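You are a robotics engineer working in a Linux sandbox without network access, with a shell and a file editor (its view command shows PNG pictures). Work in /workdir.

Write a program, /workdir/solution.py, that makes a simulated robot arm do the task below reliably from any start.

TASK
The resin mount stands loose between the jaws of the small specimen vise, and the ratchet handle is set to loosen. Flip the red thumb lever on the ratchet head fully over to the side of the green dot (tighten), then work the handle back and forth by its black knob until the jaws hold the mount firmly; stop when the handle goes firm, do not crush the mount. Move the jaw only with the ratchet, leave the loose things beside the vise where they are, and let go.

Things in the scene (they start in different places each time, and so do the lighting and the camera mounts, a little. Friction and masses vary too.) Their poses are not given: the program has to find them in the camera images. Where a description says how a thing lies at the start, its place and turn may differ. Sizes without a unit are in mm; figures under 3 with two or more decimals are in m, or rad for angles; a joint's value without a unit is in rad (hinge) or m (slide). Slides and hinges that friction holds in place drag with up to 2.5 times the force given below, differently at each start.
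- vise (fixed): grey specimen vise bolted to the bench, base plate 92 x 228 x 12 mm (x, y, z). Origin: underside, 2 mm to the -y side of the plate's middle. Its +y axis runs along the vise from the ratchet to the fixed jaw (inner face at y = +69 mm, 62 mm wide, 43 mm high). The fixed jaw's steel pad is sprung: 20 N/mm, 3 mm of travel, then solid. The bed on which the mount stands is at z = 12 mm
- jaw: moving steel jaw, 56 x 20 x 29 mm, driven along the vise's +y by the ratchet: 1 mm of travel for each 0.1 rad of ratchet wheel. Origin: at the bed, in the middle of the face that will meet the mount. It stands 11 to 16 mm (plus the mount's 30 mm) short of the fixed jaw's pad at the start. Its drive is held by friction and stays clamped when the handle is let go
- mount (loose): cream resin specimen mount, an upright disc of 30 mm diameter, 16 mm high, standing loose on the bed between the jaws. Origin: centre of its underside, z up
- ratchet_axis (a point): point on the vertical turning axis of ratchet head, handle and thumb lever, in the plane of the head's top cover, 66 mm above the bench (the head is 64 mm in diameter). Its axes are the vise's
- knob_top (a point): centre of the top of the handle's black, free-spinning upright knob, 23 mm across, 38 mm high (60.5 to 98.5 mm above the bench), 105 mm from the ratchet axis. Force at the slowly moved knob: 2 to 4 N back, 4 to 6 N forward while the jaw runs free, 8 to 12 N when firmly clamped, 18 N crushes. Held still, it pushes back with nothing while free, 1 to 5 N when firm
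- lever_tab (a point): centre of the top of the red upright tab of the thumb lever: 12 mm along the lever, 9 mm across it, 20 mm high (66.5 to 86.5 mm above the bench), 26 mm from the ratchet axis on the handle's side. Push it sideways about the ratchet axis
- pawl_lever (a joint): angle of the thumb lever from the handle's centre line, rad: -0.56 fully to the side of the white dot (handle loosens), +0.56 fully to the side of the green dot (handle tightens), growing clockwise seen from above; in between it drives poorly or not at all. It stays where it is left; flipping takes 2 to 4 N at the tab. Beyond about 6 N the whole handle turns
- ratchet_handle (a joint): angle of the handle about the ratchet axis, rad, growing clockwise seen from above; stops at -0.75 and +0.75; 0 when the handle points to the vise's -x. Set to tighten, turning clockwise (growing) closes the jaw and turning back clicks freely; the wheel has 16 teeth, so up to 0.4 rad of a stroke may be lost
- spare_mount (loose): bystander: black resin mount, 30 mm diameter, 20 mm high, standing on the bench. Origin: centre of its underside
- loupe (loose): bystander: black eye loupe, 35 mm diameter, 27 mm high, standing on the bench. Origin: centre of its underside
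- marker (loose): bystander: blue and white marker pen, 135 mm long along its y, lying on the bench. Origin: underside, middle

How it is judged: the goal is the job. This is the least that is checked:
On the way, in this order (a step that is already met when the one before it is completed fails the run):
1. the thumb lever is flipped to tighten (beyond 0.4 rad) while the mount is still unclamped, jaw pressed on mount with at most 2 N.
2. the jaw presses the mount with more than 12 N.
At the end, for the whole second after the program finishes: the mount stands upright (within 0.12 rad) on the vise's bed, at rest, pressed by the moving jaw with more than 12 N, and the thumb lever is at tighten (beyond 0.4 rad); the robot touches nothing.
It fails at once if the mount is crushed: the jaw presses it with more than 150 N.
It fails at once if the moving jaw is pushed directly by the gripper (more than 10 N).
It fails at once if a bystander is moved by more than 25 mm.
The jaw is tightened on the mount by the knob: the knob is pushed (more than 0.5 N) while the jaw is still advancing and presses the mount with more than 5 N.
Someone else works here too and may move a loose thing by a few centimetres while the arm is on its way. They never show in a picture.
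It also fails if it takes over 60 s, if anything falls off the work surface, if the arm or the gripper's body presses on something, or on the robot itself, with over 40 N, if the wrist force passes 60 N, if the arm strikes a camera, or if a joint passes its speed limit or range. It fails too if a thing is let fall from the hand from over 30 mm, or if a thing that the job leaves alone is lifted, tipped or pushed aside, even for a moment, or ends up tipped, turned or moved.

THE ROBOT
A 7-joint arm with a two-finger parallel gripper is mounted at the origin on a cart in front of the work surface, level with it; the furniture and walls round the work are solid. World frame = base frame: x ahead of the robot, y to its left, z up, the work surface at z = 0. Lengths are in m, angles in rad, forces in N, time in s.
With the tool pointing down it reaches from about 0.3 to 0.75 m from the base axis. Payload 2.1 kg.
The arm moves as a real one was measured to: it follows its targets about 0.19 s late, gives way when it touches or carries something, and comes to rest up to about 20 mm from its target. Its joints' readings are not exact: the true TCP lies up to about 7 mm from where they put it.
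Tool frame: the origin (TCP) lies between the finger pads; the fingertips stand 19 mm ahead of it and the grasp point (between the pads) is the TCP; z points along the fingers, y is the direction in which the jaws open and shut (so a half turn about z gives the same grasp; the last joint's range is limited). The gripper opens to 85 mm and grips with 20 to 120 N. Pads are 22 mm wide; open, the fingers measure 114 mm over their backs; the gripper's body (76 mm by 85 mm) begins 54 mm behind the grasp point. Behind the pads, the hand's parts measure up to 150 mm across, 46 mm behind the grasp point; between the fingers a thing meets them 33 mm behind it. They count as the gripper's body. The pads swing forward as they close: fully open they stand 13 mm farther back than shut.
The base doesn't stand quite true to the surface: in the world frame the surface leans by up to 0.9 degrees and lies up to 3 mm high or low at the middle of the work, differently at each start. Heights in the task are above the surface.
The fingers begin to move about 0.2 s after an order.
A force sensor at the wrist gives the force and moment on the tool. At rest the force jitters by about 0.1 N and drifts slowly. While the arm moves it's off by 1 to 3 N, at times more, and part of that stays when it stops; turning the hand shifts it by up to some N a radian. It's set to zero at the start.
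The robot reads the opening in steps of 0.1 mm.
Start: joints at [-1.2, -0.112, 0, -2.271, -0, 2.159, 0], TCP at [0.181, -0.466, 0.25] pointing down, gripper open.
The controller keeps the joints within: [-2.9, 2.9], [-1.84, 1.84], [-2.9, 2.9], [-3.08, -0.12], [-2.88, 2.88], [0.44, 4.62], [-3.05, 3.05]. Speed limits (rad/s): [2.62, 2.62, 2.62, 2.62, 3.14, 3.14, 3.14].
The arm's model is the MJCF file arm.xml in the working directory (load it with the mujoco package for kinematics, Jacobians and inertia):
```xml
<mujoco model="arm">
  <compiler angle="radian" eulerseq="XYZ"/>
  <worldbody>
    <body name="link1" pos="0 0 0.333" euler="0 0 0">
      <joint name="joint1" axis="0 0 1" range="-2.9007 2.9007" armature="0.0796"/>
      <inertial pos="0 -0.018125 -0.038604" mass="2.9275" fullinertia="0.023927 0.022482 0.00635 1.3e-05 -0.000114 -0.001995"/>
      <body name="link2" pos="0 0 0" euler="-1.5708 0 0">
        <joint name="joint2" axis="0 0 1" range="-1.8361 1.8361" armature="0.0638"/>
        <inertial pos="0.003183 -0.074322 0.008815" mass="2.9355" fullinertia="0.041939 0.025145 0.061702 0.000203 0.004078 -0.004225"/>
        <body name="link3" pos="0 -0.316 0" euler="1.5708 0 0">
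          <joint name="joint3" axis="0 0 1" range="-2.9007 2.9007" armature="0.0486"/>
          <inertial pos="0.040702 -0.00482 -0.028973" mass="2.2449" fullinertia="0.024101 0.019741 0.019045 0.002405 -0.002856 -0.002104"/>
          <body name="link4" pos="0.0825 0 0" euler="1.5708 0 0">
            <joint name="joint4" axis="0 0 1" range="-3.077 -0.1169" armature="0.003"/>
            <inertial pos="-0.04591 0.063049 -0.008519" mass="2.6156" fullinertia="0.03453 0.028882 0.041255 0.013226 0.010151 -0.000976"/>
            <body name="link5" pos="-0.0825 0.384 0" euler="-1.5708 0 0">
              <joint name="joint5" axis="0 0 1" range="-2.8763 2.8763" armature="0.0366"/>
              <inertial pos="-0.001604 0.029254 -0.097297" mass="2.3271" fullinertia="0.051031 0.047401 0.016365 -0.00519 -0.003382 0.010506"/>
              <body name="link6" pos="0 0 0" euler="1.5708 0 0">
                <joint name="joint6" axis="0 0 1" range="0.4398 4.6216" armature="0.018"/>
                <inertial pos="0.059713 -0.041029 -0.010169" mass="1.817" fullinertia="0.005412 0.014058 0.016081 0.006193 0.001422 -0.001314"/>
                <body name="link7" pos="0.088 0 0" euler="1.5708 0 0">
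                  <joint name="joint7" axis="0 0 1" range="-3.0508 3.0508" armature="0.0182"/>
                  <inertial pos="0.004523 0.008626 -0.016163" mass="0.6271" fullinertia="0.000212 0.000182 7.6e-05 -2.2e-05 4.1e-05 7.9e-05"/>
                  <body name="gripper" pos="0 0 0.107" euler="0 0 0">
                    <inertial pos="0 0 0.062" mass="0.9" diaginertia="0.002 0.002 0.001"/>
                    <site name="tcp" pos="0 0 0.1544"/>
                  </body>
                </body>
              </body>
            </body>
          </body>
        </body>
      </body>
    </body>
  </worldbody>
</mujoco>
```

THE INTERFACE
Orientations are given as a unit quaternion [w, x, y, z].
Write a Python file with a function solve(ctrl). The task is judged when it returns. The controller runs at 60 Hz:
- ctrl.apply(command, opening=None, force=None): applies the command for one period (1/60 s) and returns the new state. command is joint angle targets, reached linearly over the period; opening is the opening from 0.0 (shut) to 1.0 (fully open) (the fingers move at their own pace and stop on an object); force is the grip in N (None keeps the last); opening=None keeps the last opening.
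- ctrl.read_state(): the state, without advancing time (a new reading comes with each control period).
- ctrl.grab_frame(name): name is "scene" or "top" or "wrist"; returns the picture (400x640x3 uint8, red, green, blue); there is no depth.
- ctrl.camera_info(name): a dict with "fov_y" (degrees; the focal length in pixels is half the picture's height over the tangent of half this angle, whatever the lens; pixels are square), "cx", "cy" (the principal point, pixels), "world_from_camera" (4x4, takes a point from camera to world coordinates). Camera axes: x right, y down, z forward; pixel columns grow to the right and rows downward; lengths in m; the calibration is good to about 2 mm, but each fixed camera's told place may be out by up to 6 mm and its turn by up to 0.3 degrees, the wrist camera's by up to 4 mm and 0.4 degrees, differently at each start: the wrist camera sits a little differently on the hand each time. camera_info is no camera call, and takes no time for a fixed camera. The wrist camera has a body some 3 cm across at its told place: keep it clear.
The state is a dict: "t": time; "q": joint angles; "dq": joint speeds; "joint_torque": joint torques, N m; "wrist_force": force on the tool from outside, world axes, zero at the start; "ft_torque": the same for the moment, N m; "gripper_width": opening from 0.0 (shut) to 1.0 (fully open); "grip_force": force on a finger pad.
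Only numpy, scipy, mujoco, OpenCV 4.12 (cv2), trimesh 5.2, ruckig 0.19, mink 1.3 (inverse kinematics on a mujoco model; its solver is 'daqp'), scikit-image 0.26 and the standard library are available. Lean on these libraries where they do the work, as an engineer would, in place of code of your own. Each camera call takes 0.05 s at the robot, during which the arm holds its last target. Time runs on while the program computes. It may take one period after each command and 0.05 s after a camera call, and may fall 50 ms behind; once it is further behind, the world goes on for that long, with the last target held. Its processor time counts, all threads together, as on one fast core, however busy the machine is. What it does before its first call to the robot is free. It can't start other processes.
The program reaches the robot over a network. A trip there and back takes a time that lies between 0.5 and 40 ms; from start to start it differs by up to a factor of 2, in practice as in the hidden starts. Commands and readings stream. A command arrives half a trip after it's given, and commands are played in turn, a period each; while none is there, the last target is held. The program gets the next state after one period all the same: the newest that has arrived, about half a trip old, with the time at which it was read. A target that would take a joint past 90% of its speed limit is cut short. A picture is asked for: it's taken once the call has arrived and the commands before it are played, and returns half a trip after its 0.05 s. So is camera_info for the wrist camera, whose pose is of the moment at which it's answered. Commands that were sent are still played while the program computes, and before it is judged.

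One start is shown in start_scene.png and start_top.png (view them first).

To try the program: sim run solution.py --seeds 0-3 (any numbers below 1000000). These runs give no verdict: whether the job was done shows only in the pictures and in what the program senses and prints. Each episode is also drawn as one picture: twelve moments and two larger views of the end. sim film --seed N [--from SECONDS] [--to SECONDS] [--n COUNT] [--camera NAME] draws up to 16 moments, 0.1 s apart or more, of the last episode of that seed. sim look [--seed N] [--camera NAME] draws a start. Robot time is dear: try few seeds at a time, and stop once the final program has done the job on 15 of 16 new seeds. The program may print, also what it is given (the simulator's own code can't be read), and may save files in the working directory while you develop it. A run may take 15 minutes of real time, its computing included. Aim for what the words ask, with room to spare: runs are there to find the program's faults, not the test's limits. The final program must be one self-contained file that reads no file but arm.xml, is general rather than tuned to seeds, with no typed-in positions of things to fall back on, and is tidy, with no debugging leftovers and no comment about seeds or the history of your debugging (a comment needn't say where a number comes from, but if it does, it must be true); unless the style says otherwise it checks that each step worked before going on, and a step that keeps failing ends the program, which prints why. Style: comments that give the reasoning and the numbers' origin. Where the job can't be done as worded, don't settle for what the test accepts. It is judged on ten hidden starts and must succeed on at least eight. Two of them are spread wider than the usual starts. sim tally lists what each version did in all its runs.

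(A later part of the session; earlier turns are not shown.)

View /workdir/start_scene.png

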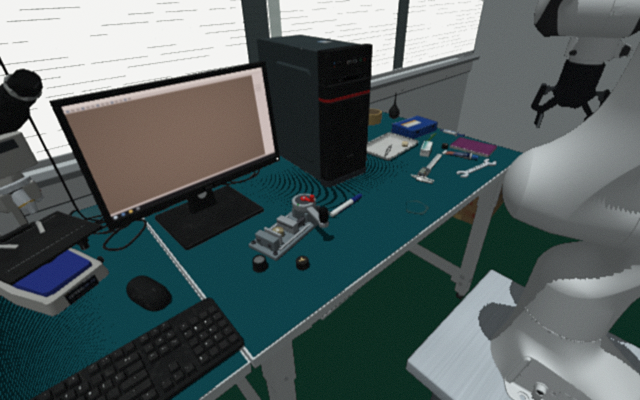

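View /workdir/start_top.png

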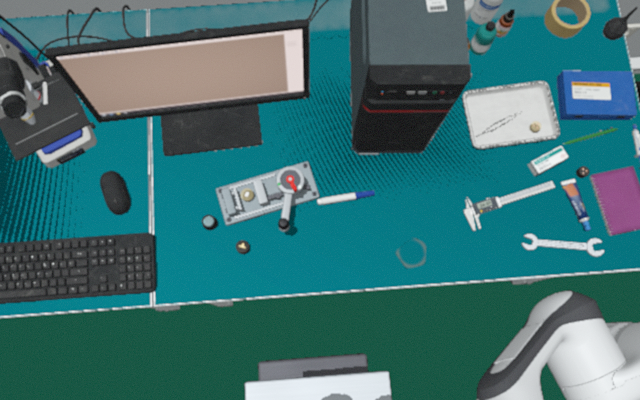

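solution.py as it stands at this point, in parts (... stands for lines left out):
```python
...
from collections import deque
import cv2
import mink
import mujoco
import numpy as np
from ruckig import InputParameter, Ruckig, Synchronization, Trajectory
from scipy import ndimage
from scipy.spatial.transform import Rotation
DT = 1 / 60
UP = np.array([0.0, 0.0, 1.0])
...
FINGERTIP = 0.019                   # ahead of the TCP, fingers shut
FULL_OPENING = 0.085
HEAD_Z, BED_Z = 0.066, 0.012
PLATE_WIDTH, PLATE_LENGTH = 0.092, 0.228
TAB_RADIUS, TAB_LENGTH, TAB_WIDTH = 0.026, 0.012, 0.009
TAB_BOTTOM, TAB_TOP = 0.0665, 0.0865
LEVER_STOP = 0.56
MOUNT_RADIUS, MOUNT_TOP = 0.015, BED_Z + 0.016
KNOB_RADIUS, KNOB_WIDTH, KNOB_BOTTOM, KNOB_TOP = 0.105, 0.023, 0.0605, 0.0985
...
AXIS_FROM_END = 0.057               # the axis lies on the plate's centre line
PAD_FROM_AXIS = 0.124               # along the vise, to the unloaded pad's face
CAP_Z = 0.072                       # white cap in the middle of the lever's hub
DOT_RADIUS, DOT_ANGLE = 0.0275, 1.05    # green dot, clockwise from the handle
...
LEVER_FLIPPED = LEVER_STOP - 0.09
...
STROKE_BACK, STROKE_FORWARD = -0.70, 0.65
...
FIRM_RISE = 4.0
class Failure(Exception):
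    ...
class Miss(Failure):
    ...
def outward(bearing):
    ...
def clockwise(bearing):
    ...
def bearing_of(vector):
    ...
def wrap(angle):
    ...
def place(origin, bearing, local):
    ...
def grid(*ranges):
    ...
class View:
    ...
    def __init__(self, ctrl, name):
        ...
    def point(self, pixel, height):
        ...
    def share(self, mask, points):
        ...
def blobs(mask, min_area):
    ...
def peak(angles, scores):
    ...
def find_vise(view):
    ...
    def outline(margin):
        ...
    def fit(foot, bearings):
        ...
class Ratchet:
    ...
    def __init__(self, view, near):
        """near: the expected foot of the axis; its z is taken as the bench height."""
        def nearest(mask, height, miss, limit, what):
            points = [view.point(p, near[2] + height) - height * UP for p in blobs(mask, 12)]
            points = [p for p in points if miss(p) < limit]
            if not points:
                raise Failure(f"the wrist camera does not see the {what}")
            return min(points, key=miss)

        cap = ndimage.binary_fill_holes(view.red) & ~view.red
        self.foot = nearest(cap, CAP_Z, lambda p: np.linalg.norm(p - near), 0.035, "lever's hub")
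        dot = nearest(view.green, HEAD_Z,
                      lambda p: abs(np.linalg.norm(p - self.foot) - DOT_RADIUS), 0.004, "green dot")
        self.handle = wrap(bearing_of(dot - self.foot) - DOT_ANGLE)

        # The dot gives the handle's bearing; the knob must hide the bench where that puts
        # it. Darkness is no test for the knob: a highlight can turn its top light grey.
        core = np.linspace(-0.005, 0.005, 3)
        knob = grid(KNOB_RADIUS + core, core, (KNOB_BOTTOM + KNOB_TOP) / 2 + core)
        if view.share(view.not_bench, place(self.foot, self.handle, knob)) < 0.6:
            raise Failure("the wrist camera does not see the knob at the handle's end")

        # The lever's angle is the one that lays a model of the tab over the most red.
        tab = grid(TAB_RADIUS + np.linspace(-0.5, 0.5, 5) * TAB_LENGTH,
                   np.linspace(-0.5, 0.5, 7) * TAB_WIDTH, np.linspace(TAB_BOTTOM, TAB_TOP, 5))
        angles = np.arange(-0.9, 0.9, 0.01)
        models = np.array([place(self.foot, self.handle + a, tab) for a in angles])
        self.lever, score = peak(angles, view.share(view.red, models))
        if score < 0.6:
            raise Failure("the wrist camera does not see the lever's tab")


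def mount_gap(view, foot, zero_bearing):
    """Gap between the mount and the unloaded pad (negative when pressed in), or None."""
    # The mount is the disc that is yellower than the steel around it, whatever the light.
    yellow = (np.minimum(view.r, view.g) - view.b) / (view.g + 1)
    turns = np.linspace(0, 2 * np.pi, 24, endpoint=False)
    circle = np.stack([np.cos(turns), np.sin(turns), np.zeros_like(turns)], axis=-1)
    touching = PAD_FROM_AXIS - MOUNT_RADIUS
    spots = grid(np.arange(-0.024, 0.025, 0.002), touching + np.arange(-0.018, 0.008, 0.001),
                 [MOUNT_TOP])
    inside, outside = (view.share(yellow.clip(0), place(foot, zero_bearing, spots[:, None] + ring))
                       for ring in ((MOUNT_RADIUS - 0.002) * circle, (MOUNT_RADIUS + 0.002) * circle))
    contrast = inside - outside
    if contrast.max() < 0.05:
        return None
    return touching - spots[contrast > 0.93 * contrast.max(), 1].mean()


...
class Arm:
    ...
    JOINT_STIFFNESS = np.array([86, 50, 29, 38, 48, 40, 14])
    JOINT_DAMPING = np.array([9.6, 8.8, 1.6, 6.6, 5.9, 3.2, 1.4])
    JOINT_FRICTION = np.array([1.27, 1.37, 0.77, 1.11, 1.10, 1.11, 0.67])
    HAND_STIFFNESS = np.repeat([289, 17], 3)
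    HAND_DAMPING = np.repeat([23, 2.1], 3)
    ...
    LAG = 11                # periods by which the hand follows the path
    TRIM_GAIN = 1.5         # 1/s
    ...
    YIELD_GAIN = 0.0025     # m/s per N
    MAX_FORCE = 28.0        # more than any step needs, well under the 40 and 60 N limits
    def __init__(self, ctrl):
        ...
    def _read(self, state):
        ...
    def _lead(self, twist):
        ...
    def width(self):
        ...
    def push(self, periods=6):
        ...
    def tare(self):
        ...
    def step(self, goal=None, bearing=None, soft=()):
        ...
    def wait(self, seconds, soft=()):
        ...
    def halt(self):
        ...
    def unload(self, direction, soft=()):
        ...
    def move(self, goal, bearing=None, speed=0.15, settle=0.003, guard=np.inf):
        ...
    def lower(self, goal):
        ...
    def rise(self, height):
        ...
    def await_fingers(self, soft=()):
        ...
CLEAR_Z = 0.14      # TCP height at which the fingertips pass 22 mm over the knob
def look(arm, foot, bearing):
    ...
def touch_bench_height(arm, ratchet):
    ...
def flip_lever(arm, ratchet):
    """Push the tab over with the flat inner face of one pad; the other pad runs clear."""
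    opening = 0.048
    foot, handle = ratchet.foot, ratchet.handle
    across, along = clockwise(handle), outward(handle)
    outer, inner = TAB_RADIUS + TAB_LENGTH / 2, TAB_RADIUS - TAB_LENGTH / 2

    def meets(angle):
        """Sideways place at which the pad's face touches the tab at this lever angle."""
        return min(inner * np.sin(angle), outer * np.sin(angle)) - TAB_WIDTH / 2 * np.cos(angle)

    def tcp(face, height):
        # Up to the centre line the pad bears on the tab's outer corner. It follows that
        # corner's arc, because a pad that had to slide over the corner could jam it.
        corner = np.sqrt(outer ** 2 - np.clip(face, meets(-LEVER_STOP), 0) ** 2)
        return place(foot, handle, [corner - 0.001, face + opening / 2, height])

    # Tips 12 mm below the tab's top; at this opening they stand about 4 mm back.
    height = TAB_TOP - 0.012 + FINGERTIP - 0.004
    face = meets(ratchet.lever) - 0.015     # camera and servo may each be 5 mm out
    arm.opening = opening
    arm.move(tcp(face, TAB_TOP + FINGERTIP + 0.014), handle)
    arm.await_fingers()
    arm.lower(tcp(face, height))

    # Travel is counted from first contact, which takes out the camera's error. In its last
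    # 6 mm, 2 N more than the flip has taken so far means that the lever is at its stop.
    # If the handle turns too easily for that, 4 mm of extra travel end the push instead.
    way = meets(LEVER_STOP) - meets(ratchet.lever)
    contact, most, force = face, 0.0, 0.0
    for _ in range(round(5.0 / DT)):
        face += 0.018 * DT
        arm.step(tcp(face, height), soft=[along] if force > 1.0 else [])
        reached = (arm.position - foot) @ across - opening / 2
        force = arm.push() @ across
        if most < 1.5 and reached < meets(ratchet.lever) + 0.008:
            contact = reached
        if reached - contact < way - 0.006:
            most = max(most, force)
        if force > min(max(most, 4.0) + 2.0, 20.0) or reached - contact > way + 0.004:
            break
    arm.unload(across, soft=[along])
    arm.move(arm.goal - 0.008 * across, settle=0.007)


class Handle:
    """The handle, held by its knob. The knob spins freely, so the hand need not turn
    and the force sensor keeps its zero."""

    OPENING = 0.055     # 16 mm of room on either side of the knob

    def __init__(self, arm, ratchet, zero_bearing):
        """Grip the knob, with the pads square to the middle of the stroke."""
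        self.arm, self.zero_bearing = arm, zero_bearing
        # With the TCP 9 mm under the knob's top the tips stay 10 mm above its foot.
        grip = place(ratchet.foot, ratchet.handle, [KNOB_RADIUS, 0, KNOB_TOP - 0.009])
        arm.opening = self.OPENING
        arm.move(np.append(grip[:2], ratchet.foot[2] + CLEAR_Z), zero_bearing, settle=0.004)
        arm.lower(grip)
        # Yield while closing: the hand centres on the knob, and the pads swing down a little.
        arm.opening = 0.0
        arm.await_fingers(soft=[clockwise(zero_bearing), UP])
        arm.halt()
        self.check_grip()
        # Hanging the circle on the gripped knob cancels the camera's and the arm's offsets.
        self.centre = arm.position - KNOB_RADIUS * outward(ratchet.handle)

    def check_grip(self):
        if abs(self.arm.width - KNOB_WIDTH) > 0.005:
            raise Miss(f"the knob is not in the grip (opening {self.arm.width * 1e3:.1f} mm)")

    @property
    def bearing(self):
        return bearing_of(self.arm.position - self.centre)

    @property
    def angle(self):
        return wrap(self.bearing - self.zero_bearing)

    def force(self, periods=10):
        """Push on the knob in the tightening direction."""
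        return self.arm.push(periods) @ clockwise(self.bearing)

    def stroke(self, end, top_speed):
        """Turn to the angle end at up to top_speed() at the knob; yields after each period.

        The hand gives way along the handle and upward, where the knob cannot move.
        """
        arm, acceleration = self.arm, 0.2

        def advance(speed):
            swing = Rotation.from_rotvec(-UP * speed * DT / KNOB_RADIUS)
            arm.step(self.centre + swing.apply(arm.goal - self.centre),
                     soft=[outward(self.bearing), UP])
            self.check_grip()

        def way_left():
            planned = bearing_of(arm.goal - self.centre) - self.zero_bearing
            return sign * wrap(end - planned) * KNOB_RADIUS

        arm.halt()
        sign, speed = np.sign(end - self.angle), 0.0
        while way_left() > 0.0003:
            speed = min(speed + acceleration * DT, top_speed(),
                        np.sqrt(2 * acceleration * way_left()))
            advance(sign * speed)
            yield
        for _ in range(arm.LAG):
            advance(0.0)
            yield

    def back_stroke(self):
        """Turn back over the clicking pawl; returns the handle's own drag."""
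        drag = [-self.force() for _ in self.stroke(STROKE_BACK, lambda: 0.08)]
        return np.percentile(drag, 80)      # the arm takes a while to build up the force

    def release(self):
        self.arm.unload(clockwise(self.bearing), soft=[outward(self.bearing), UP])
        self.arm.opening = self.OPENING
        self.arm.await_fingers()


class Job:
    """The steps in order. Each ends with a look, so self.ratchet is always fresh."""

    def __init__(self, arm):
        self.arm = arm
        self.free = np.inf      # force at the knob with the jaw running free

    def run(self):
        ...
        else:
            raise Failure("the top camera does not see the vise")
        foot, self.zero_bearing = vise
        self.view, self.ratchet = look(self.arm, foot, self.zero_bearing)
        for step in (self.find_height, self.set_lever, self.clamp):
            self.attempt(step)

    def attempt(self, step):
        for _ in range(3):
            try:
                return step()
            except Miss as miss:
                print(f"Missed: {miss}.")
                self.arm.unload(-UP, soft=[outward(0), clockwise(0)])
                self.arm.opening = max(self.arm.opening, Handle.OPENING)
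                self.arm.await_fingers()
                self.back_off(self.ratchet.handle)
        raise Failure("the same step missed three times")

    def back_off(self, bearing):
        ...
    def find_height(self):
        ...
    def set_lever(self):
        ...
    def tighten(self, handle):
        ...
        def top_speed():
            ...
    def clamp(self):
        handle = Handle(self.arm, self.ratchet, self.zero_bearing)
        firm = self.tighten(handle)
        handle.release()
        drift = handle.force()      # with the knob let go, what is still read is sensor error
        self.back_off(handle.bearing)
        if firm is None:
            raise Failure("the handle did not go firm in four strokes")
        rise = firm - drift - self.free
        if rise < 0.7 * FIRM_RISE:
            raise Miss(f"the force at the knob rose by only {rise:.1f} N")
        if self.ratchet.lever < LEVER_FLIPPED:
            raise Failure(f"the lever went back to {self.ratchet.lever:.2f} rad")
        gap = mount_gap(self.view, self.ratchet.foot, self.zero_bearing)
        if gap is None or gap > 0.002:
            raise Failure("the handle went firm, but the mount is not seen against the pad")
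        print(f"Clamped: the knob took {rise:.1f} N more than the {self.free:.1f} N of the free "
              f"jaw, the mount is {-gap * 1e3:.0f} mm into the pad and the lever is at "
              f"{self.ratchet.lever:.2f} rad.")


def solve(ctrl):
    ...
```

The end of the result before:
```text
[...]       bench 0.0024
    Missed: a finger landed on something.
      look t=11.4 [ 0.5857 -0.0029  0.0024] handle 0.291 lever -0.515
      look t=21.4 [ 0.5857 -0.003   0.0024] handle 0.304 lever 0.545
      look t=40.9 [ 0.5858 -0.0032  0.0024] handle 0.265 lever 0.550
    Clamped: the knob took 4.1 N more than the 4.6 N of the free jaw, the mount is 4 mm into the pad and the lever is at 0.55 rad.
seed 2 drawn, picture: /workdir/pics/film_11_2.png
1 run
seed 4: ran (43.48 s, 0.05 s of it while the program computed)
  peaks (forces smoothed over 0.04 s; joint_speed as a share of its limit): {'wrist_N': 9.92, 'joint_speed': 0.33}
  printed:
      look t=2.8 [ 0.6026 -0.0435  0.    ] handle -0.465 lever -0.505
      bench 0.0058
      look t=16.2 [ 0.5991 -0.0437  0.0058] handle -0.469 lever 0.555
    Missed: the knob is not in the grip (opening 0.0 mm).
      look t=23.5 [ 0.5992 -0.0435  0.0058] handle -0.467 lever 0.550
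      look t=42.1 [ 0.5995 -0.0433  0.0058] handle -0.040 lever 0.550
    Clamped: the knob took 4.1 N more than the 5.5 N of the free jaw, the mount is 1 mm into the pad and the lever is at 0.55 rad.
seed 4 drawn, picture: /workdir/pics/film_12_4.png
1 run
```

```bash
cd /workdir; python - <<'E'
s=open('solution.py').read()
def rep(a,b):
    global s
    assert s.count(a)==1,a
    s=s.replace(a,b)
rep('''jaw, the mount is {-gap * 1e3:.0f} mm into the pad and the lever is at "
              f"{self.ratchet.lever:.2f} rad.")''','''jaw, the mount is against the pad, the lever is at {self.ratchet.lever:.2f} rad.")''')
rep("        if gap is None or gap > 0.002:\n","        if gap is None or gap > 0.002:      # the picture is good to about 2 mm\n")
rep('''    yellow = (np.minimum(view.r, view.g) - view.b) / (view.g + 1)
''','''    yellow = (np.minimum(view.r, view.g) - view.b).clip(0) / (view.g + 1)
''')
rep('''    inside, outside = (view.share(yellow.clip(0), place(foot, zero_bearing, spots[:, None] + ring))
                       for ring in ((MOUNT_RADIUS - 0.002) * circle, (MOUNT_RADIUS + 0.002) * circle))
''','''    inside, outside = (view.share(yellow, place(foot, zero_bearing, spots[:, None] + r * circle))
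                       for r in (MOUNT_RADIUS - 0.002, MOUNT_RADIUS + 0.002))
''')
rep("    if contrast.max() < 0.05:\n","    if contrast.max() < 0.05:       # the mount gives 0.12 to 0.18\n")
rep('''        dot = nearest(view.green, HEAD_Z,
                      lambda p: abs(np.linalg.norm(p - self.foot) - DOT_RADIUS), 0.004, "green dot")''','''        dot = nearest(view.green, HEAD_Z, lambda p: abs(np.linalg.norm(p - self.foot) - DOT_RADIUS),
                      0.004, "green dot")''')
rep('''The steps in order. Each ends with a look, so self.ratchet is always fresh.''','''The steps in order, each checked; self.ratchet is the latest reading of the ratchet.''')
rep('''    def attempt(self, step):
''','''    def attempt(self, step):
        """Run a step; after a miss, let go, look again and repeat it."""
''')
rep('''        cap = ndimage''','''        # The cap is the hole in the red hub; top camera and arm may disagree by 20 mm.
        cap = ndimage''')
open('solution.py','w').write(s)
E
cat solution.py; awk 'length>101' solution.py; sim run solution.py --seeds 1000-1003
```

```text
"""Clamp a resin mount in a ratchet vise.

1. The top camera finds the vise; the wrist camera finds axis, handle and lever.
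2. A light touch on the lever's tab gives the bench height in the arm's own readings.
3. One finger pad pushes the lever over, and a second picture checks it.
4. The hand grips the knob and strokes the handle until the force at the knob has
   risen by what the sprung pad takes. It then unloads and lets go, and a last
   picture checks lever and mount.

Units: m, rad, N, s. A "bearing" is a direction about the ratchet axis, measured from
the world's -x and growing clockwise from above, like the handle's own angle.
"""
from collections import deque

import cv2
import mink
import mujoco
import numpy as np
from ruckig import InputParameter, Ruckig, Synchronization, Trajectory
from scipy import ndimage
from scipy.spatial.transform import Rotation

DT = 1 / 60
UP = np.array([0.0, 0.0, 1.0])

# Sizes from the task's description.
FINGERTIP = 0.019                   # ahead of the TCP, fingers shut
FULL_OPENING = 0.085
HEAD_Z, BED_Z = 0.066, 0.012
PLATE_WIDTH, PLATE_LENGTH = 0.092, 0.228
TAB_RADIUS, TAB_LENGTH, TAB_WIDTH = 0.026, 0.012, 0.009
TAB_BOTTOM, TAB_TOP = 0.0665, 0.0865
LEVER_STOP = 0.56
MOUNT_RADIUS, MOUNT_TOP = 0.015, BED_Z + 0.016
KNOB_RADIUS, KNOB_WIDTH, KNOB_BOTTOM, KNOB_TOP = 0.105, 0.023, 0.0605, 0.0985

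# Sizes the description leaves out, measured in wrist pictures.
AXIS_FROM_END = 0.057               # the axis lies on the plate's centre line
PAD_FROM_AXIS = 0.124               # along the vise, to the unloaded pad's face
CAP_Z = 0.072                       # white cap in the middle of the lever's hub
DOT_RADIUS, DOT_ANGLE = 0.0275, 1.05    # green dot, clockwise from the handle

# A lever that reads more than this is at its stop, to within what the picture can tell.
LEVER_FLIPPED = LEVER_STOP - 0.09
# The handle's stops are at +-0.75. The forward end keeps further off, as a stop there
# would feel like a clamped mount. Less about 0.1 rad of give in arm and grip, a stroke
# still spans three teeth (1.18 rad).
STROKE_BACK, STROKE_FORWARD = -0.70, 0.65
# The jaw moves 10 mm/rad and the knob 105 mm/rad, so the mount gets 10.5 times the
# knob force in excess of friction. A rise of 4 N is 42 N on the mount: far from both
# the 12 N needed and the 150 N that crush, and short of where the pad goes solid (60 N).
FIRM_RISE = 4.0


class Failure(Exception):
    """A step did not work; the message says why."""


class Miss(Failure):
    """The hand missed what it reached for; a fresh look and another try may do."""


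def outward(bearing):
    return np.array([-np.cos(bearing), np.sin(bearing), 0.0])


def clockwise(bearing):
    return np.array([np.sin(bearing), np.cos(bearing), 0.0])


def bearing_of(vector):
    return np.arctan2(vector[1], -vector[0])


def wrap(angle):
    return (angle + np.pi) % (2 * np.pi) - np.pi


def place(origin, bearing, local):
    """World position of points given as (outward, clockwise, up) from origin."""
    return origin + np.asarray(local) @ np.array([outward(bearing), clockwise(bearing), UP])


def grid(*ranges):
    return np.stack(np.meshgrid(*ranges), axis=-1).reshape(-1, 3)


# ---------------------------------------------------------------------------- vision

class View:
    """One picture with its camera model."""

    def __init__(self, ctrl, name):
        image = ctrl.grab_frame(name)
        info = ctrl.camera_info(name)
        self.r, self.g, self.b = cv2.split(image.astype(np.float32))
        self.focal = image.shape[0] / 2 / np.tan(np.radians(info["fov_y"]) / 2)
        self.centre = np.array([info["cx"], info["cy"]])
        pose = np.asarray(info["world_from_camera"])
        self.turn, self.eye = pose[:3, :3], pose[:3, 3]
        # Colour ratios hold in the arm's hard shadows, where plain levels do not.
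        self.red = (self.r > 1.6 * np.maximum(self.g, self.b)) & (self.r > 60)
        self.green = (self.g > 1.2 * np.maximum(self.r, self.b)) & (self.g > 50)
        self.not_bench = self.r > 0.7 * self.g      # the teal bench has next to no red

    def point(self, pixel, height):
        """Where the pixel's ray meets the level plane at this height."""
        ray = self.turn @ np.append((pixel - self.centre) / self.focal, 1.0)
        return self.eye + ray * (height - self.eye[2]) / ray[2]

    def share(self, mask, points):
        """Mean of the mask at the points' pixels (points run along the last but one axis)."""
        local = (points - self.eye) @ self.turn
        pixels = self.focal * local[..., :2] / local[..., 2:] + self.centre
        return ndimage.map_coordinates(mask.astype(np.float32), [pixels[..., 1], pixels[..., 0]],
                                       output=float, order=1).mean(axis=-1)


def blobs(mask, min_area):
    """Centre pixels of the mask's patches, largest first."""
    _, _, stats, centres = cv2.connectedComponentsWithStats(mask.astype(np.uint8))
    areas = stats[1:, cv2.CC_STAT_AREA]
    return [centres[1 + i] for i in np.argsort(-areas) if areas[i] >= min_area]


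def peak(angles, scores):
    """Middle and height of the highest peak; a silhouette fit has a flat top."""
    best = np.argmax(scores)
    top = (scores > scores[best] - 0.03) & (abs(angles - angles[best]) < 0.2)
    return angles[top].mean(), scores[best]


def find_vise(view):
    """Foot of the ratchet axis and the bearing of handle angle 0, from the top camera.

    Other things on the bench are red too, so each red patch is tried as the lever:
    the right one has a grey plate of the right size under it and teal bench around that.
    """
    grey = view.not_bench & (view.r > 45)
    half, near, far = PLATE_WIDTH / 2, -AXIS_FROM_END, PLATE_LENGTH - AXIS_FROM_END

    def outline(margin):
        w, a, b = half + margin, near - margin, far + margin
        return np.vstack([grid([-w, w], np.linspace(a, b, 24), [BED_Z]),
                          grid(np.linspace(-w, w, 8), [a, b], [BED_Z])])

    def fit(foot, bearings):
        inside, outside = (view.share(grey, np.array([place(foot, b, ring) for b in bearings]))
                           for ring in rings)
        return peak(bearings, inside - outside)

    rings = outline(-0.006), outline(0.008)     # 3 pixels either side of the plate's edge
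    fits = []
    for pixel in blobs(view.red & (view.r > 120), min_area=20)[:6]:
        lever = view.point(pixel, CAP_Z) * [1, 1, 0]
        rough, _ = fit(lever, np.arange(-np.pi, np.pi, 0.06))
        # The lever's centre of area lies up to about 10 mm from the axis.
        steps = np.linspace(-0.012, 0.012, 7)
        for foot in lever + grid(steps, steps, [0.0]):
            bearing, score = fit(foot, rough + np.linspace(-0.16, 0.16, 17))
            fits.append((score, *foot, bearing))
        if max(fits)[0] > 0.75:
            break
    if not fits or max(fits)[0] < 0.6:
        return None
    fits = np.array(fits)
    best = fits[fits[:, 0] > fits[:, 0].max() - 0.03].mean(axis=0)
    return best[1:4], wrap(best[4])


class Ratchet:
    """Foot of the axis, handle bearing and lever angle, as seen in one wrist picture."""

    def __init__(self, view, near):
        """near: the expected foot of the axis; its z is taken as the bench height."""
        def nearest(mask, height, miss, limit, what):
            points = [view.point(p, near[2] + height) - height * UP for p in blobs(mask, 12)]
            points = [p for p in points if miss(p) < limit]
            if not points:
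                raise Failure(f"the wrist camera does not see the {what}")
            return min(points, key=miss)

        # The cap is the hole in the red hub; top camera and arm may disagree by 20 mm.
        cap = ndimage.binary_fill_holes(view.red) & ~view.red
        self.foot = nearest(cap, CAP_Z, lambda p: np.linalg.norm(p - near), 0.035, "lever's hub")
        dot = nearest(view.green, HEAD_Z, lambda p: abs(np.linalg.norm(p - self.foot) - DOT_RADIUS),
                      0.004, "green dot")
        self.handle = wrap(bearing_of(dot - self.foot) - DOT_ANGLE)

        # The dot gives the handle's bearing; the knob must hide the bench where that puts
        # it. Darkness is no test for the knob: a highlight can turn its top light grey.
        core = np.linspace(-0.005, 0.005, 3)
        knob = grid(KNOB_RADIUS + core, core, (KNOB_BOTTOM + KNOB_TOP) / 2 + core)
        if view.share(view.not_bench, place(self.foot, self.handle, knob)) < 0.6:
            raise Failure("the wrist camera does not see the knob at the handle's end")

        # The lever's angle is the one that lays a model of the tab over the most red.
        tab = grid(TAB_RADIUS + np.linspace(-0.5, 0.5, 5) * TAB_LENGTH,
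                   np.linspace(-0.5, 0.5, 7) * TAB_WIDTH, np.linspace(TAB_BOTTOM, TAB_TOP, 5))
        angles = np.arange(-0.9, 0.9, 0.01)
        models = np.array([place(self.foot, self.handle + a, tab) for a in angles])
        self.lever, score = peak(angles, view.share(view.red, models))
        if score < 0.6:
            raise Failure("the wrist camera does not see the lever's tab")


def mount_gap(view, foot, zero_bearing):
    """Gap between the mount and the unloaded pad (negative when pressed in), or None."""
    # The mount is the disc that is yellower than the steel around it, whatever the light.
    yellow = (np.minimum(view.r, view.g) - view.b).clip(0) / (view.g + 1)
    turns = np.linspace(0, 2 * np.pi, 24, endpoint=False)
    circle = np.stack([np.cos(turns), np.sin(turns), np.zeros_like(turns)], axis=-1)
    touching = PAD_FROM_AXIS - MOUNT_RADIUS
    spots = grid(np.arange(-0.024, 0.025, 0.002), touching + np.arange(-0.018, 0.008, 0.001),
                 [MOUNT_TOP])
    inside, outside = (view.share(yellow, place(foot, zero_bearing, spots[:, None] + r * circle))
                       for r in (MOUNT_RADIUS - 0.002, MOUNT_RADIUS + 0.002))
    contrast = inside - outside
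    if contrast.max() < 0.05:       # the mount gives 0.12 to 0.18
        return None
    return touching - spots[contrast > 0.93 * contrast.max(), 1].mean()


# ------------------------------------------------------------------------------- arm

class Arm:
    """Servo for the downward-pointing hand, with optional force-led directions.

    The arm is a soft spring toward its targets, and joint friction leaves it millimetres
    short. The targets therefore lead the path by what a model says the motion takes,
    and a slow trim integrates away the rest.
    """

    # Fitted to logs of free moves (SI units). The arm acts as springs and dampers at
    # the joints plus one at the hand (three shifts, three turns).
    JOINT_STIFFNESS = np.array([86, 50, 29, 38, 48, 40, 14])
    JOINT_DAMPING = np.array([9.6, 8.8, 1.6, 6.6, 5.9, 3.2, 1.4])
    JOINT_FRICTION = np.array([1.27, 1.37, 0.77, 1.11, 1.10, 1.11, 0.67])
    HAND_STIFFNESS = np.repeat([289, 17], 3)
    HAND_DAMPING = np.repeat([23, 2.1], 3)

    # Tuned on that fitted model; a higher gain makes the arm hunt about its goal.
    LAG = 11                # periods by which the hand follows the path
    TRIM_GAIN = 1.5         # 1/s
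    # On a spring of about 1 N/mm, this removes a force in about 0.4 s: twice the arm's lag.
    YIELD_GAIN = 0.0025     # m/s per N
    MAX_FORCE = 28.0        # more than any step needs, well under the 40 and 60 N limits

    def __init__(self, ctrl):
        self.ctrl = ctrl
        self.model = mujoco.MjModel.from_xml_path("arm.xml")
        self.measured = mink.Configuration(self.model)
        self.wanted = mink.Configuration(self.model)
        self.hand_task = mink.FrameTask("tcp", "site", position_cost=1.0, orientation_cost=0.5)
        # The spare degree of freedom keeps the elbow upright (joint 3 at zero).
        self.elbow_task = mink.PostureTask(self.model, cost=[0, 0, 0.05, 0, 0, 0, 0])
        self.elbow_task.set_target(np.zeros(7))
        self.limits = [mink.ConfigurationLimit(self.model)]

        self.forces = deque(maxlen=30)
        self.force_zero = np.zeros(3)
        self._read(ctrl.read_state())
        self.wanted.update(self.measured.q)
        self.goal = self.position.copy()
        self.bearing = bearing_of(-self.turn[:, 0])
        self.history = deque([self.goal], maxlen=self.LAG)
        self.trim = np.zeros(3)
        self.speed, self.slip = np.zeros(7), np.zeros(7)
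        self.opening = FULL_OPENING

    def _read(self, state):
        self.state = state
        self.measured.update(np.asarray(state["q"]))
        pose = self.measured.get_transform_frame_to_world("tcp", "site")
        self.position = pose.translation()
        self.turn = pose.rotation().as_matrix()
        self.forces.append(np.asarray(state["wrist_force"]))

    def _lead(self, twist):
        """How far the joint targets must lead for the springs to drive the hand at twist."""
        jacobian = np.zeros((6, 7))
        mujoco.mj_jacSite(self.model, self.wanted.data, jacobian[:3], jacobian[3:],
                          self.model.site("tcp").id)
        speed = np.insert(np.linalg.solve(np.delete(jacobian, 2, axis=1), twist), 2, 0.0)
        acceleration = (speed - self.speed) / 0.04      # smoothed over 0.04 s
        self.speed += acceleration * DT
        # Friction changes sides over the first 2 mrad after a joint reverses.
        self.slip = np.clip(self.slip + speed * DT / 0.001, -1, 1)
        stiffness = np.diag(self.JOINT_STIFFNESS) + jacobian.T * self.HAND_STIFFNESS @ jacobian
        damping = np.diag(self.JOINT_DAMPING) + jacobian.T * self.HAND_DAMPING @ jacobian
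        # Drag is only partly made up for: falling short is gentler than overshooting.
        torque = (self.wanted.get_inertia_matrix() @ acceleration
                  + 0.6 * damping @ self.speed + 0.9 * self.JOINT_FRICTION * self.slip)
        return np.linalg.solve(stiffness, torque)

    @property
    def width(self):
        return self.state["gripper_width"] * FULL_OPENING

    def push(self, periods=6):
        """Force of the hand on the world, averaged over the last periods."""
        return self.force_zero - np.mean(list(self.forces)[-periods:], axis=0)

    def tare(self):
        """Zero the force with the hand still and free: every turn of the hand shifts it."""
        self.wait(0.3)
        self.force_zero = np.mean(list(self.forces)[-15:], axis=0)

    def step(self, goal=None, bearing=None, soft=()):
        """One period. Along the unit vectors in soft the hand seeks zero force."""
        goal = self.goal if goal is None else goal
        bearing = self.bearing if bearing is None else bearing
        twist = np.append(goal - self.goal, (self.bearing - bearing) * UP) / DT
        self.goal, self.bearing = goal, bearing
        due = self.history[0]
        self.history.append(goal)

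        # The error is clipped so that a blocked hand builds up its force slowly.
        rate = self.TRIM_GAIN * np.clip(due - self.position, -0.008, 0.008)
        for direction in soft:
            rate += direction * ((-self.YIELD_GAIN * self.push(3) - rate) @ direction)
< truncated lines 322-354 >
...ection < 2.0:
                break
        self.halt()

    def move(self, goal, bearing=None, speed=0.15, settle=0.003, guard=np.inf):
        """Straight move; then wait, for up to a second, to be within settle of the goal.

        Pressing down with more than guard on the way means a finger landed on something.
        """
        plan = InputParameter(4)
        plan.current_position = [*self.goal, self.bearing]
        plan.target_position = [*goal, self.bearing if bearing is None else bearing]
        plan.max_velocity = [speed] * 3 + [1.0]
        plan.max_acceleration = [0.6] * 3 + [2.5]
        plan.max_jerk = [4.0] * 3 + [15.0]
        plan.synchronization = Synchronization.Phase
        path = Trajectory(4)
        Ruckig(4).calculate(plan, path)
        arrival = path.duration + self.LAG * DT
        for t in np.arange(DT, arrival + 1.0, DT):
            pose = path.at_time(min(t, path.duration))[0]
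            self.step(np.array(pose[:3]), pose[3])
            if self.push(3)[2] < -guard:
                raise Miss("a finger landed on something")
            if t > arrival and np.linalg.norm(self.position - self.goal) < settle:
                break

    def lower(self, goal):
        """Go down beside or around a part, and zero the force there."""
        self.tare()
        self.move(goal, speed=0.05, settle=0.003, guard=5.0)
        self.tare()

    def rise(self, height):
        self.move(np.append(self.goal[:2], max(height, self.goal[2])), settle=0.008)

    def await_fingers(self, soft=()):
        """Wait until the fingers have started (0.2 s after an order) and stopped again."""
        self.wait(0.25, soft)
        for _ in range(15):
            before = self.width
            self.wait(0.1, soft)
            if abs(self.width - before) < 0.0003:
                return


# ------------------------------------------------------------------------------ steps

CLEAR_Z = 0.14      # TCP height at which the fingertips pass 22 mm over the knob


def look(arm, foot, bearing):
    """Photograph the ratchet past the open fingers; returns the view and its reading.

    The camera sits 83 mm behind the TCP, so it looks down from about over the knob.
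    The shift to the green side keeps the flipped tab from hiding the dot. If a part
    is not seen, two other viewpoints are tried.
    """
    arm.opening = FULL_OPENING
    for viewpoint in ([0.015, 0.04, 0.16], [0.01, 0.06, 0.19], [0.03, 0.02, 0.19]):
        arm.move(place(foot, bearing, viewpoint), bearing, speed=0.3, settle=0.008)
        arm.wait(0.25)
        view = View(arm.ctrl, "wrist")
        try:
            return view, Ratchet(view, foot)
        except Failure as failure:
            reason = failure
    raise reason


def touch_bench_height(arm, ratchet):
    """Bench height in the arm's readings, from touching the tab's top with shut fingers.

    Arm and bench together may be 10 mm out, too much for a tab 20 mm high.
    """
    touch = place(ratchet.foot, ratchet.handle + ratchet.lever,
                  [TAB_RADIUS, 0, TAB_TOP + FINGERTIP])
    arm.opening = 0.0
    arm.move(touch + 0.018 * UP, ratchet.handle)
    arm.await_fingers()
    arm.tare()
    while arm.push(3)[2] > -3.0:
        if arm.position[2] < touch[2] - 0.014:
            raise Miss("the fingertips did not find the lever's tab")
        arm.step(arm.goal - 0.011 * DT * UP)
    height = arm.position[2] - TAB_TOP - FINGERTIP
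    arm.halt()
    arm.rise(arm.position[2] + 0.014)
    return height


def flip_lever(arm, ratchet):
    """Push the tab over with the flat inner face of one pad; the other pad runs clear."""
    opening = 0.048
    foot, handle = ratchet.foot, ratchet.handle
    across, along = clockwise(handle), outward(handle)
    outer, inner = TAB_RADIUS + TAB_LENGTH / 2, TAB_RADIUS - TAB_LENGTH / 2

    def meets(angle):
        """Sideways place at which the pad's face touches the tab at this lever angle."""
        return min(inner * np.sin(angle), outer * np.sin(angle)) - TAB_WIDTH / 2 * np.cos(angle)

    def tcp(face, height):
        # Up to the centre line the pad bears on the tab's outer corner. It follows that
        # corner's arc, because a pad that had to slide over the corner could jam it.
        corner = np.sqrt(outer ** 2 - np.clip(face, meets(-LEVER_STOP), 0) ** 2)
        return place(foot, handle, [corner - 0.001, face + opening / 2, height])

    # Tips 12 mm below the tab's top; at this opening they stand about 4 mm back.
    height = TAB_TOP - 0.012 + FINGERTIP - 0.004
    face = meets(ratchet.lever) - 0.015     # camera and servo may each be 5 mm out
    arm.opening = opening
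    arm.move(tcp(face, TAB_TOP + FINGERTIP + 0.014), handle)
    arm.await_fingers()
    arm.lower(tcp(face, height))

    # Travel is counted from first contact, which takes out the camera's error. In its last
    # 6 mm, 2 N more than the flip has taken so far means that the lever is at its stop.
    # If the handle turns too easily for that, 4 mm of extra travel end the push instead.
    way = meets(LEVER_STOP) - meets(ratchet.lever)
    contact, most, force = face, 0.0, 0.0
    for _ in range(round(5.0 / DT)):
        face += 0.018 * DT
        arm.step(tcp(face, height), soft=[along] if force > 1.0 else [])
        reached = (arm.position - foot) @ across - opening / 2
        force = arm.push() @ across
        if most < 1.5 and reached < meets(ratchet.lever) + 0.008:
            contact = reached
        if reached - contact < way - 0.006:
            most = max(most, force)
        if force > min(max(most, 4.0) + 2.0, 20.0) or reached - contact > way + 0.004:
            break
    arm.unload(across, soft=[along])
    arm.move(arm.goal - 0.008 * across, settle=0.007)


class Handle:
    """The handle, held by its knob. The knob spins freely, so the hand need not turn
    and the force sensor keeps its zero."""

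    OPENING = 0.055     # 16 mm of room on either side of the knob

    def __init__(self, arm, ratchet, zero_bearing):
        """Grip the knob, with the pads square to the middle of the stroke."""
        self.arm, self.zero_bearing = arm, zero_bearing
        # With the TCP 9 mm under the knob's top the tips stay 10 mm above its foot.
        grip = place(ratchet.foot, ratchet.handle, [KNOB_RADIUS, 0, KNOB_TOP - 0.009])
        arm.opening = self.OPENING
        arm.move(np.append(grip[:2], ratchet.foot[2] + CLEAR_Z), zero_bearing, settle=0.004)
        arm.lower(grip)
        # Yield while closing: the hand centres on the knob, and the pads swing down a little.
        arm.opening = 0.0
        arm.await_fingers(soft=[clockwise(zero_bearing), UP])
        arm.halt()
        self.check_grip()
        # Hanging the circle on the gripped knob cancels the camera's and the arm's offsets.
        self.centre = arm.position - KNOB_RADIUS * outward(ratchet.handle)

    def check_grip(self):
        if abs(self.arm.width - KNOB_WIDTH) > 0.005:
            raise Miss(f"the knob is not in the grip (opening {self.arm.width * 1e3:.1f} mm)")

    @property
    def bearing(self):
        return bearing_of(self.arm.position - self.centre)

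    @property
    def angle(self):
        return wrap(self.bearing - self.zero_bearing)

    def force(self, periods=10):
        """Push on the knob in the tightening direction."""
        return self.arm.push(periods) @ clockwise(self.bearing)

    def stroke(self, end, top_speed):
        """Turn to the angle end at up to top_speed() at the knob; yields after each period.

        The hand gives way along the handle and upward, where the knob cannot move.
        """
        arm, acceleration = self.arm, 0.2

        def advance(speed):
            swing = Rotation.from_rotvec(-UP * speed * DT / KNOB_RADIUS)
            arm.step(self.centre + swing.apply(arm.goal - self.centre),
                     soft=[outward(self.bearing), UP])
            self.check_grip()

        def way_left():
            planned = bearing_of(arm.goal - self.centre) - self.zero_bearing
            return sign * wrap(end - planned) * KNOB_RADIUS

        arm.halt()
        sign, speed = np.sign(end - self.angle), 0.0
        while way_left() > 0.0003:
            speed = min(speed + acceleration * DT, top_speed(),
                        np.sqrt(2 * acceleration * way_left()))
            advance(sign * speed)
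            yield
        for _ in range(arm.LAG):
            advance(0.0)
            yield

    def back_stroke(self):
        """Turn back over the clicking pawl; returns the handle's own drag."""
        drag = [-self.force() for _ in self.stroke(STROKE_BACK, lambda: 0.08)]
        return np.percentile(drag, 80)      # the arm takes a while to build up the force

    def release(self):
        self.arm.unload(clockwise(self.bearing), soft=[outward(self.bearing), UP])
        self.arm.opening = self.OPENING
        self.arm.await_fingers()


class Job:
    """The steps in order, each checked; self.ratchet is the latest reading of the ratchet."""

    def __init__(self, arm):
        self.arm = arm
        self.free = np.inf      # force at the knob with the jaw running free

    def run(self):
        for _ in range(3):
            vise = find_vise(View(self.arm.ctrl, "top"))
            if vise is not None:
                break
        else:
            raise Failure("the top camera does not see the vise")
        foot, self.zero_bearing = vise
        self.view, self.ratchet = look(self.arm, foot, self.zero_bearing)
        for step in (self.find_height, self.set_lever, self.clamp):
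            self.attempt(step)

    def attempt(self, step):
        """Run a step; after a miss, let go, look again and repeat it."""
        for _ in range(3):
            try:
                return step()
            except Miss as miss:
                print(f"Missed: {miss}.")
                self.arm.unload(-UP, soft=[outward(0), clockwise(0)])
                self.arm.opening = max(self.arm.opening, Handle.OPENING)
                self.arm.await_fingers()
                self.back_off(self.ratchet.handle)
        raise Failure("the same step missed three times")

    def back_off(self, bearing):
        """Rise clear of the knob and look again."""
        self.arm.rise(self.ratchet.foot[2] + CLEAR_Z)
        self.view, self.ratchet = look(self.arm, self.ratchet.foot, bearing)

    def find_height(self):
        height = touch_bench_height(self.arm, self.ratchet)
        # Reading the picture again at the true height removes its parallax error.
        self.ratchet = Ratchet(self.view, np.append(self.ratchet.foot[:2], height))

    def set_lever(self):
        flip_lever(self.arm, self.ratchet)
        self.back_off(self.ratchet.handle)
        if self.ratchet.lever < LEVER_FLIPPED:
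            raise Miss(f"the lever went only to {self.ratchet.lever:.2f} rad")

    def tighten(self, handle):
        """Stroke until the handle goes firm; returns the force then, or None if it never does.

        Friction differs from start to start, so it is the rise over the free-running
        force that tells how hard the mount is held.
        """
        def top_speed():
            # Slowing down as the pad's spring loads keeps the lagging arm from overshooting.
            return np.interp(handle.force() - self.free, [1.0, 3.0], [0.04, 0.012])

        # At most 1.9 rad are needed and a stroke gives at least 0.8: three strokes, one spare.
        for stroke in range(4):
            drag = handle.back_stroke()
            if stroke == 0:
                # Until it is measured, a bound: forward takes at most 4 N more than back.
                self.free = min(self.free, drag + 5.0)
            start, samples = handle.angle, []
            for _ in handle.stroke(STROKE_FORWARD, top_speed):
                if handle.force() > self.free + FIRM_RISE:
                    return handle.force()
                # The pawl catches within 0.4 rad and the jaw needs 1.1 rad to clamp,
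                # so in between the first stroke is sure to be running free.
                if stroke == 0 and 0.5 < handle.angle - start < 0.9:
                    samples.append(handle.force(1))
                elif samples:
                    self.free, samples = min(self.free, np.median(samples)), []
        return None

    def clamp(self):
        handle = Handle(self.arm, self.ratchet, self.zero_bearing)
        firm = self.tighten(handle)
        handle.release()
        drift = handle.force()      # with the knob let go, what is still read is sensor error
        self.back_off(handle.bearing)
        if firm is None:
            raise Failure("the handle did not go firm in four strokes")
        rise = firm - drift - self.free
        if rise < 0.7 * FIRM_RISE:
            raise Miss(f"the force at the knob rose by only {rise:.1f} N")
        if self.ratchet.lever < LEVER_FLIPPED:
            raise Failure(f"the lever went back to {self.ratchet.lever:.2f} rad")
        gap = mount_gap(self.view, self.ratchet.foot, self.zero_bearing)
        if gap is None or gap > 0.002:      # the picture is good to about 2 mm
            raise Failure("the handle went firm, but the mount is not seen against the pad")
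        print(f"Clamped: the knob took {rise:.1f} N more than the {self.free:.1f} N of the free "
              f"jaw, the mount is against the pad, the lever is at {self.ratchet.lever:.2f} rad.")


def solve(ctrl):
    try:
        Job(Arm(ctrl)).run()
    except Failure as failure:
        print(f"Stopped: {failure}.")
seed 1000: ran (36.29 s, 0.06 s of it while the program computed)
  peaks (forces smoothed over 0.04 s; joint_speed as a share of its limit): {'wrist_N': 9.57, 'joint_speed': 0.33}
  printed:
    Clamped: the knob took 4.1 N more than the 5.0 N of the free jaw, the mount is against the pad, the lever is at 0.56 rad.
seed 1001: ran (37.89 s)
  peaks (forces smoothed over 0.04 s; joint_speed as a share of its limit): {'wrist_N': 9.12, 'joint_speed': 0.32}
  printed:
    Clamped: the knob took 4.1 N more than the 5.0 N of the free jaw, the mount is against the pad, the lever is at 0.56 rad.
seed 1002: ran (37.28 s, 0.06 s of it while the program computed)
  peaks (forces smoothed over 0.04 s; joint_speed as a share of its limit): {'wrist_N': 10.5, 'joint_speed': 0.32}
  printed:
    Clamped: the knob took 4.1 N more than the 5.3 N of the free jaw, the mount is against the pad, the lever is at 0.56 rad.
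seed 1003: ran (37.35 s)
  peaks (forces smoothed over 0.04 s; joint_speed as a share of its limit): {'wrist_N': 9.93, 'joint_speed': 0.33}
  printed:
    Clamped: the knob took 3.9 N more than the 5.6 N of the free jaw, the mount is against the pad, the lever is at 0.55 rad.
seed 1000 drawn, picture: /workdir/pics/film_16_1000.png
seed 1001 drawn, picture: /workdir/pics/film_16_1001.png
seed 1002 drawn, picture: /workdir/pics/film_16_1002.png
seed 1003 drawn, picture: /workdir/pics/film_16_1003.png
4 run
```

View /workdir/pics/film_16_1000.png

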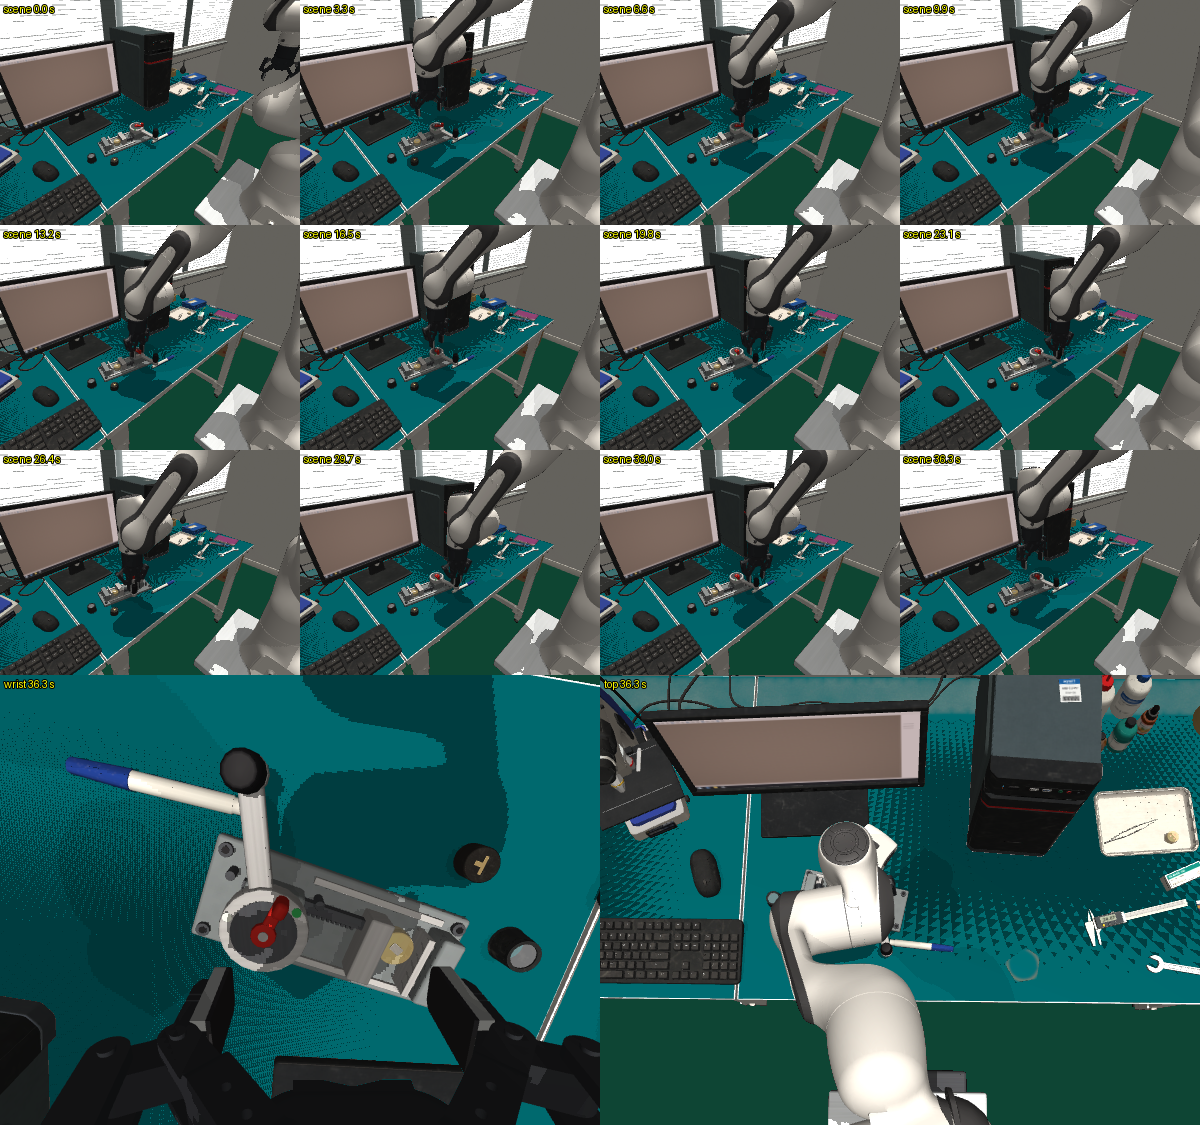

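```bash
cd /workdir; cat > dev/dim.py <<'E'
import sys,pickle,glob; sys.path[:0]=['.']
from solution import *
class C:
    def __init__(s,im,i): s.im,s.i=im,i
    def grab_frame(s,n): return s.im
    def camera_info(s,n): return s.i
for gain in ([.5]*3,[.7]*3,[1.35]*3,[1.1,1,.88],[.88,1,1.1]):
  bad=[];n=0
  for fn in sorted(glob.glob('dev/log_*.pkl'))[1:]:
    L,pics,marks,S=pickle.load(open(fn,'rb'))
    for c,im,i,t in pics:
        n+=1; V=View(C((im*np.array(gain)).clip(0,255).astype(np.uint8),i),''); V0=View(C(im,i),'')
        if c=='top':
            v=find_vise(V)
            if v is None or abs(v[1]-S['zero'])>.03: bad.append('top')
        else:
            try:
                r=Ratchet(V,S['flip'][0][0]); r0=Ratchet(V0,S['flip'][0][0])
                if abs(r.lever-r0.lever)>.05: bad.append('lever')
            except Failure as e: bad.append(str(e)[-9:])
  print(gain,n,bad)
E
python dev/dim.py; sim run solution.py --seeds 1004-1009 | grep -v drawn
```

```text
[0.5, 0.5, 0.5] 32 ['top', 'top', 'lever', 'top', 'top', 'top', 'top', 'top']
[0.7, 0.7, 0.7] 32 []
[1.35, 1.35, 1.35] 32 []
[1.1, 1, 0.88] 32 []
[0.88, 1, 1.1] 32 ["ver's tab", "dle's end", "dle's end", 'top']
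seed 1004: ran (37.07 s, 0.06 s of it while the program computed)
  peaks (forces smoothed over 0.04 s; joint_speed as a share of its limit): {'wrist_N': 9.48, 'joint_speed': 0.32}
  printed:
    Clamped: the knob took 4.0 N more than the 5.4 N of the free jaw, the mount is against the pad, the lever is at 0.55 rad.
seed 1005: ran (36.3 s, 0.06 s of it while the program computed)
  peaks (forces smoothed over 0.04 s; joint_speed as a share of its limit): {'wrist_N': 11.57, 'joint_speed': 0.34}
  printed:
    Clamped: the knob took 4.0 N more than the 5.8 N of the free jaw, the mount is against the pad, the lever is at 0.56 rad.
seed 1006: ran (37.17 s)
  peaks (forces smoothed over 0.04 s; joint_speed as a share of its limit): {'wrist_N': 11.75, 'joint_speed': 0.33}
  printed:
    Clamped: the knob took 4.0 N more than the 6.5 N of the free jaw, the mount is against the pad, the lever is at 0.55 rad.
seed 1007: ran (37.85 s)
  peaks (forces smoothed over 0.04 s; joint_speed as a share of its limit): {'wrist_N': 11.09, 'joint_speed': 0.33}
  printed:
    Clamped: the knob took 4.1 N more than the 5.7 N of the free jaw, the mount is against the pad, the lever is at 0.56 rad.
seed 1008: ran (37.12 s)
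  peaks (forces smoothed over 0.04 s; joint_speed as a share of its limit): {'wrist_N': 9.14, 'joint_speed': 0.29}
  printed:
    Clamped: the knob took 3.8 N more than the 5.2 N of the free jaw, the mount is against the pad, the lever is at 0.55 rad.
seed 1009: ran (38.25 s)
  peaks (forces smoothed over 0.04 s; joint_speed as a share of its limit): {'wrist_N': 11.76, 'joint_speed': 0.32}
  printed:
    Clamped: the knob took 4.2 N more than the 6.3 N of the free jaw, the mount is against the pad, the lever is at 0.55 rad.
6 run
```

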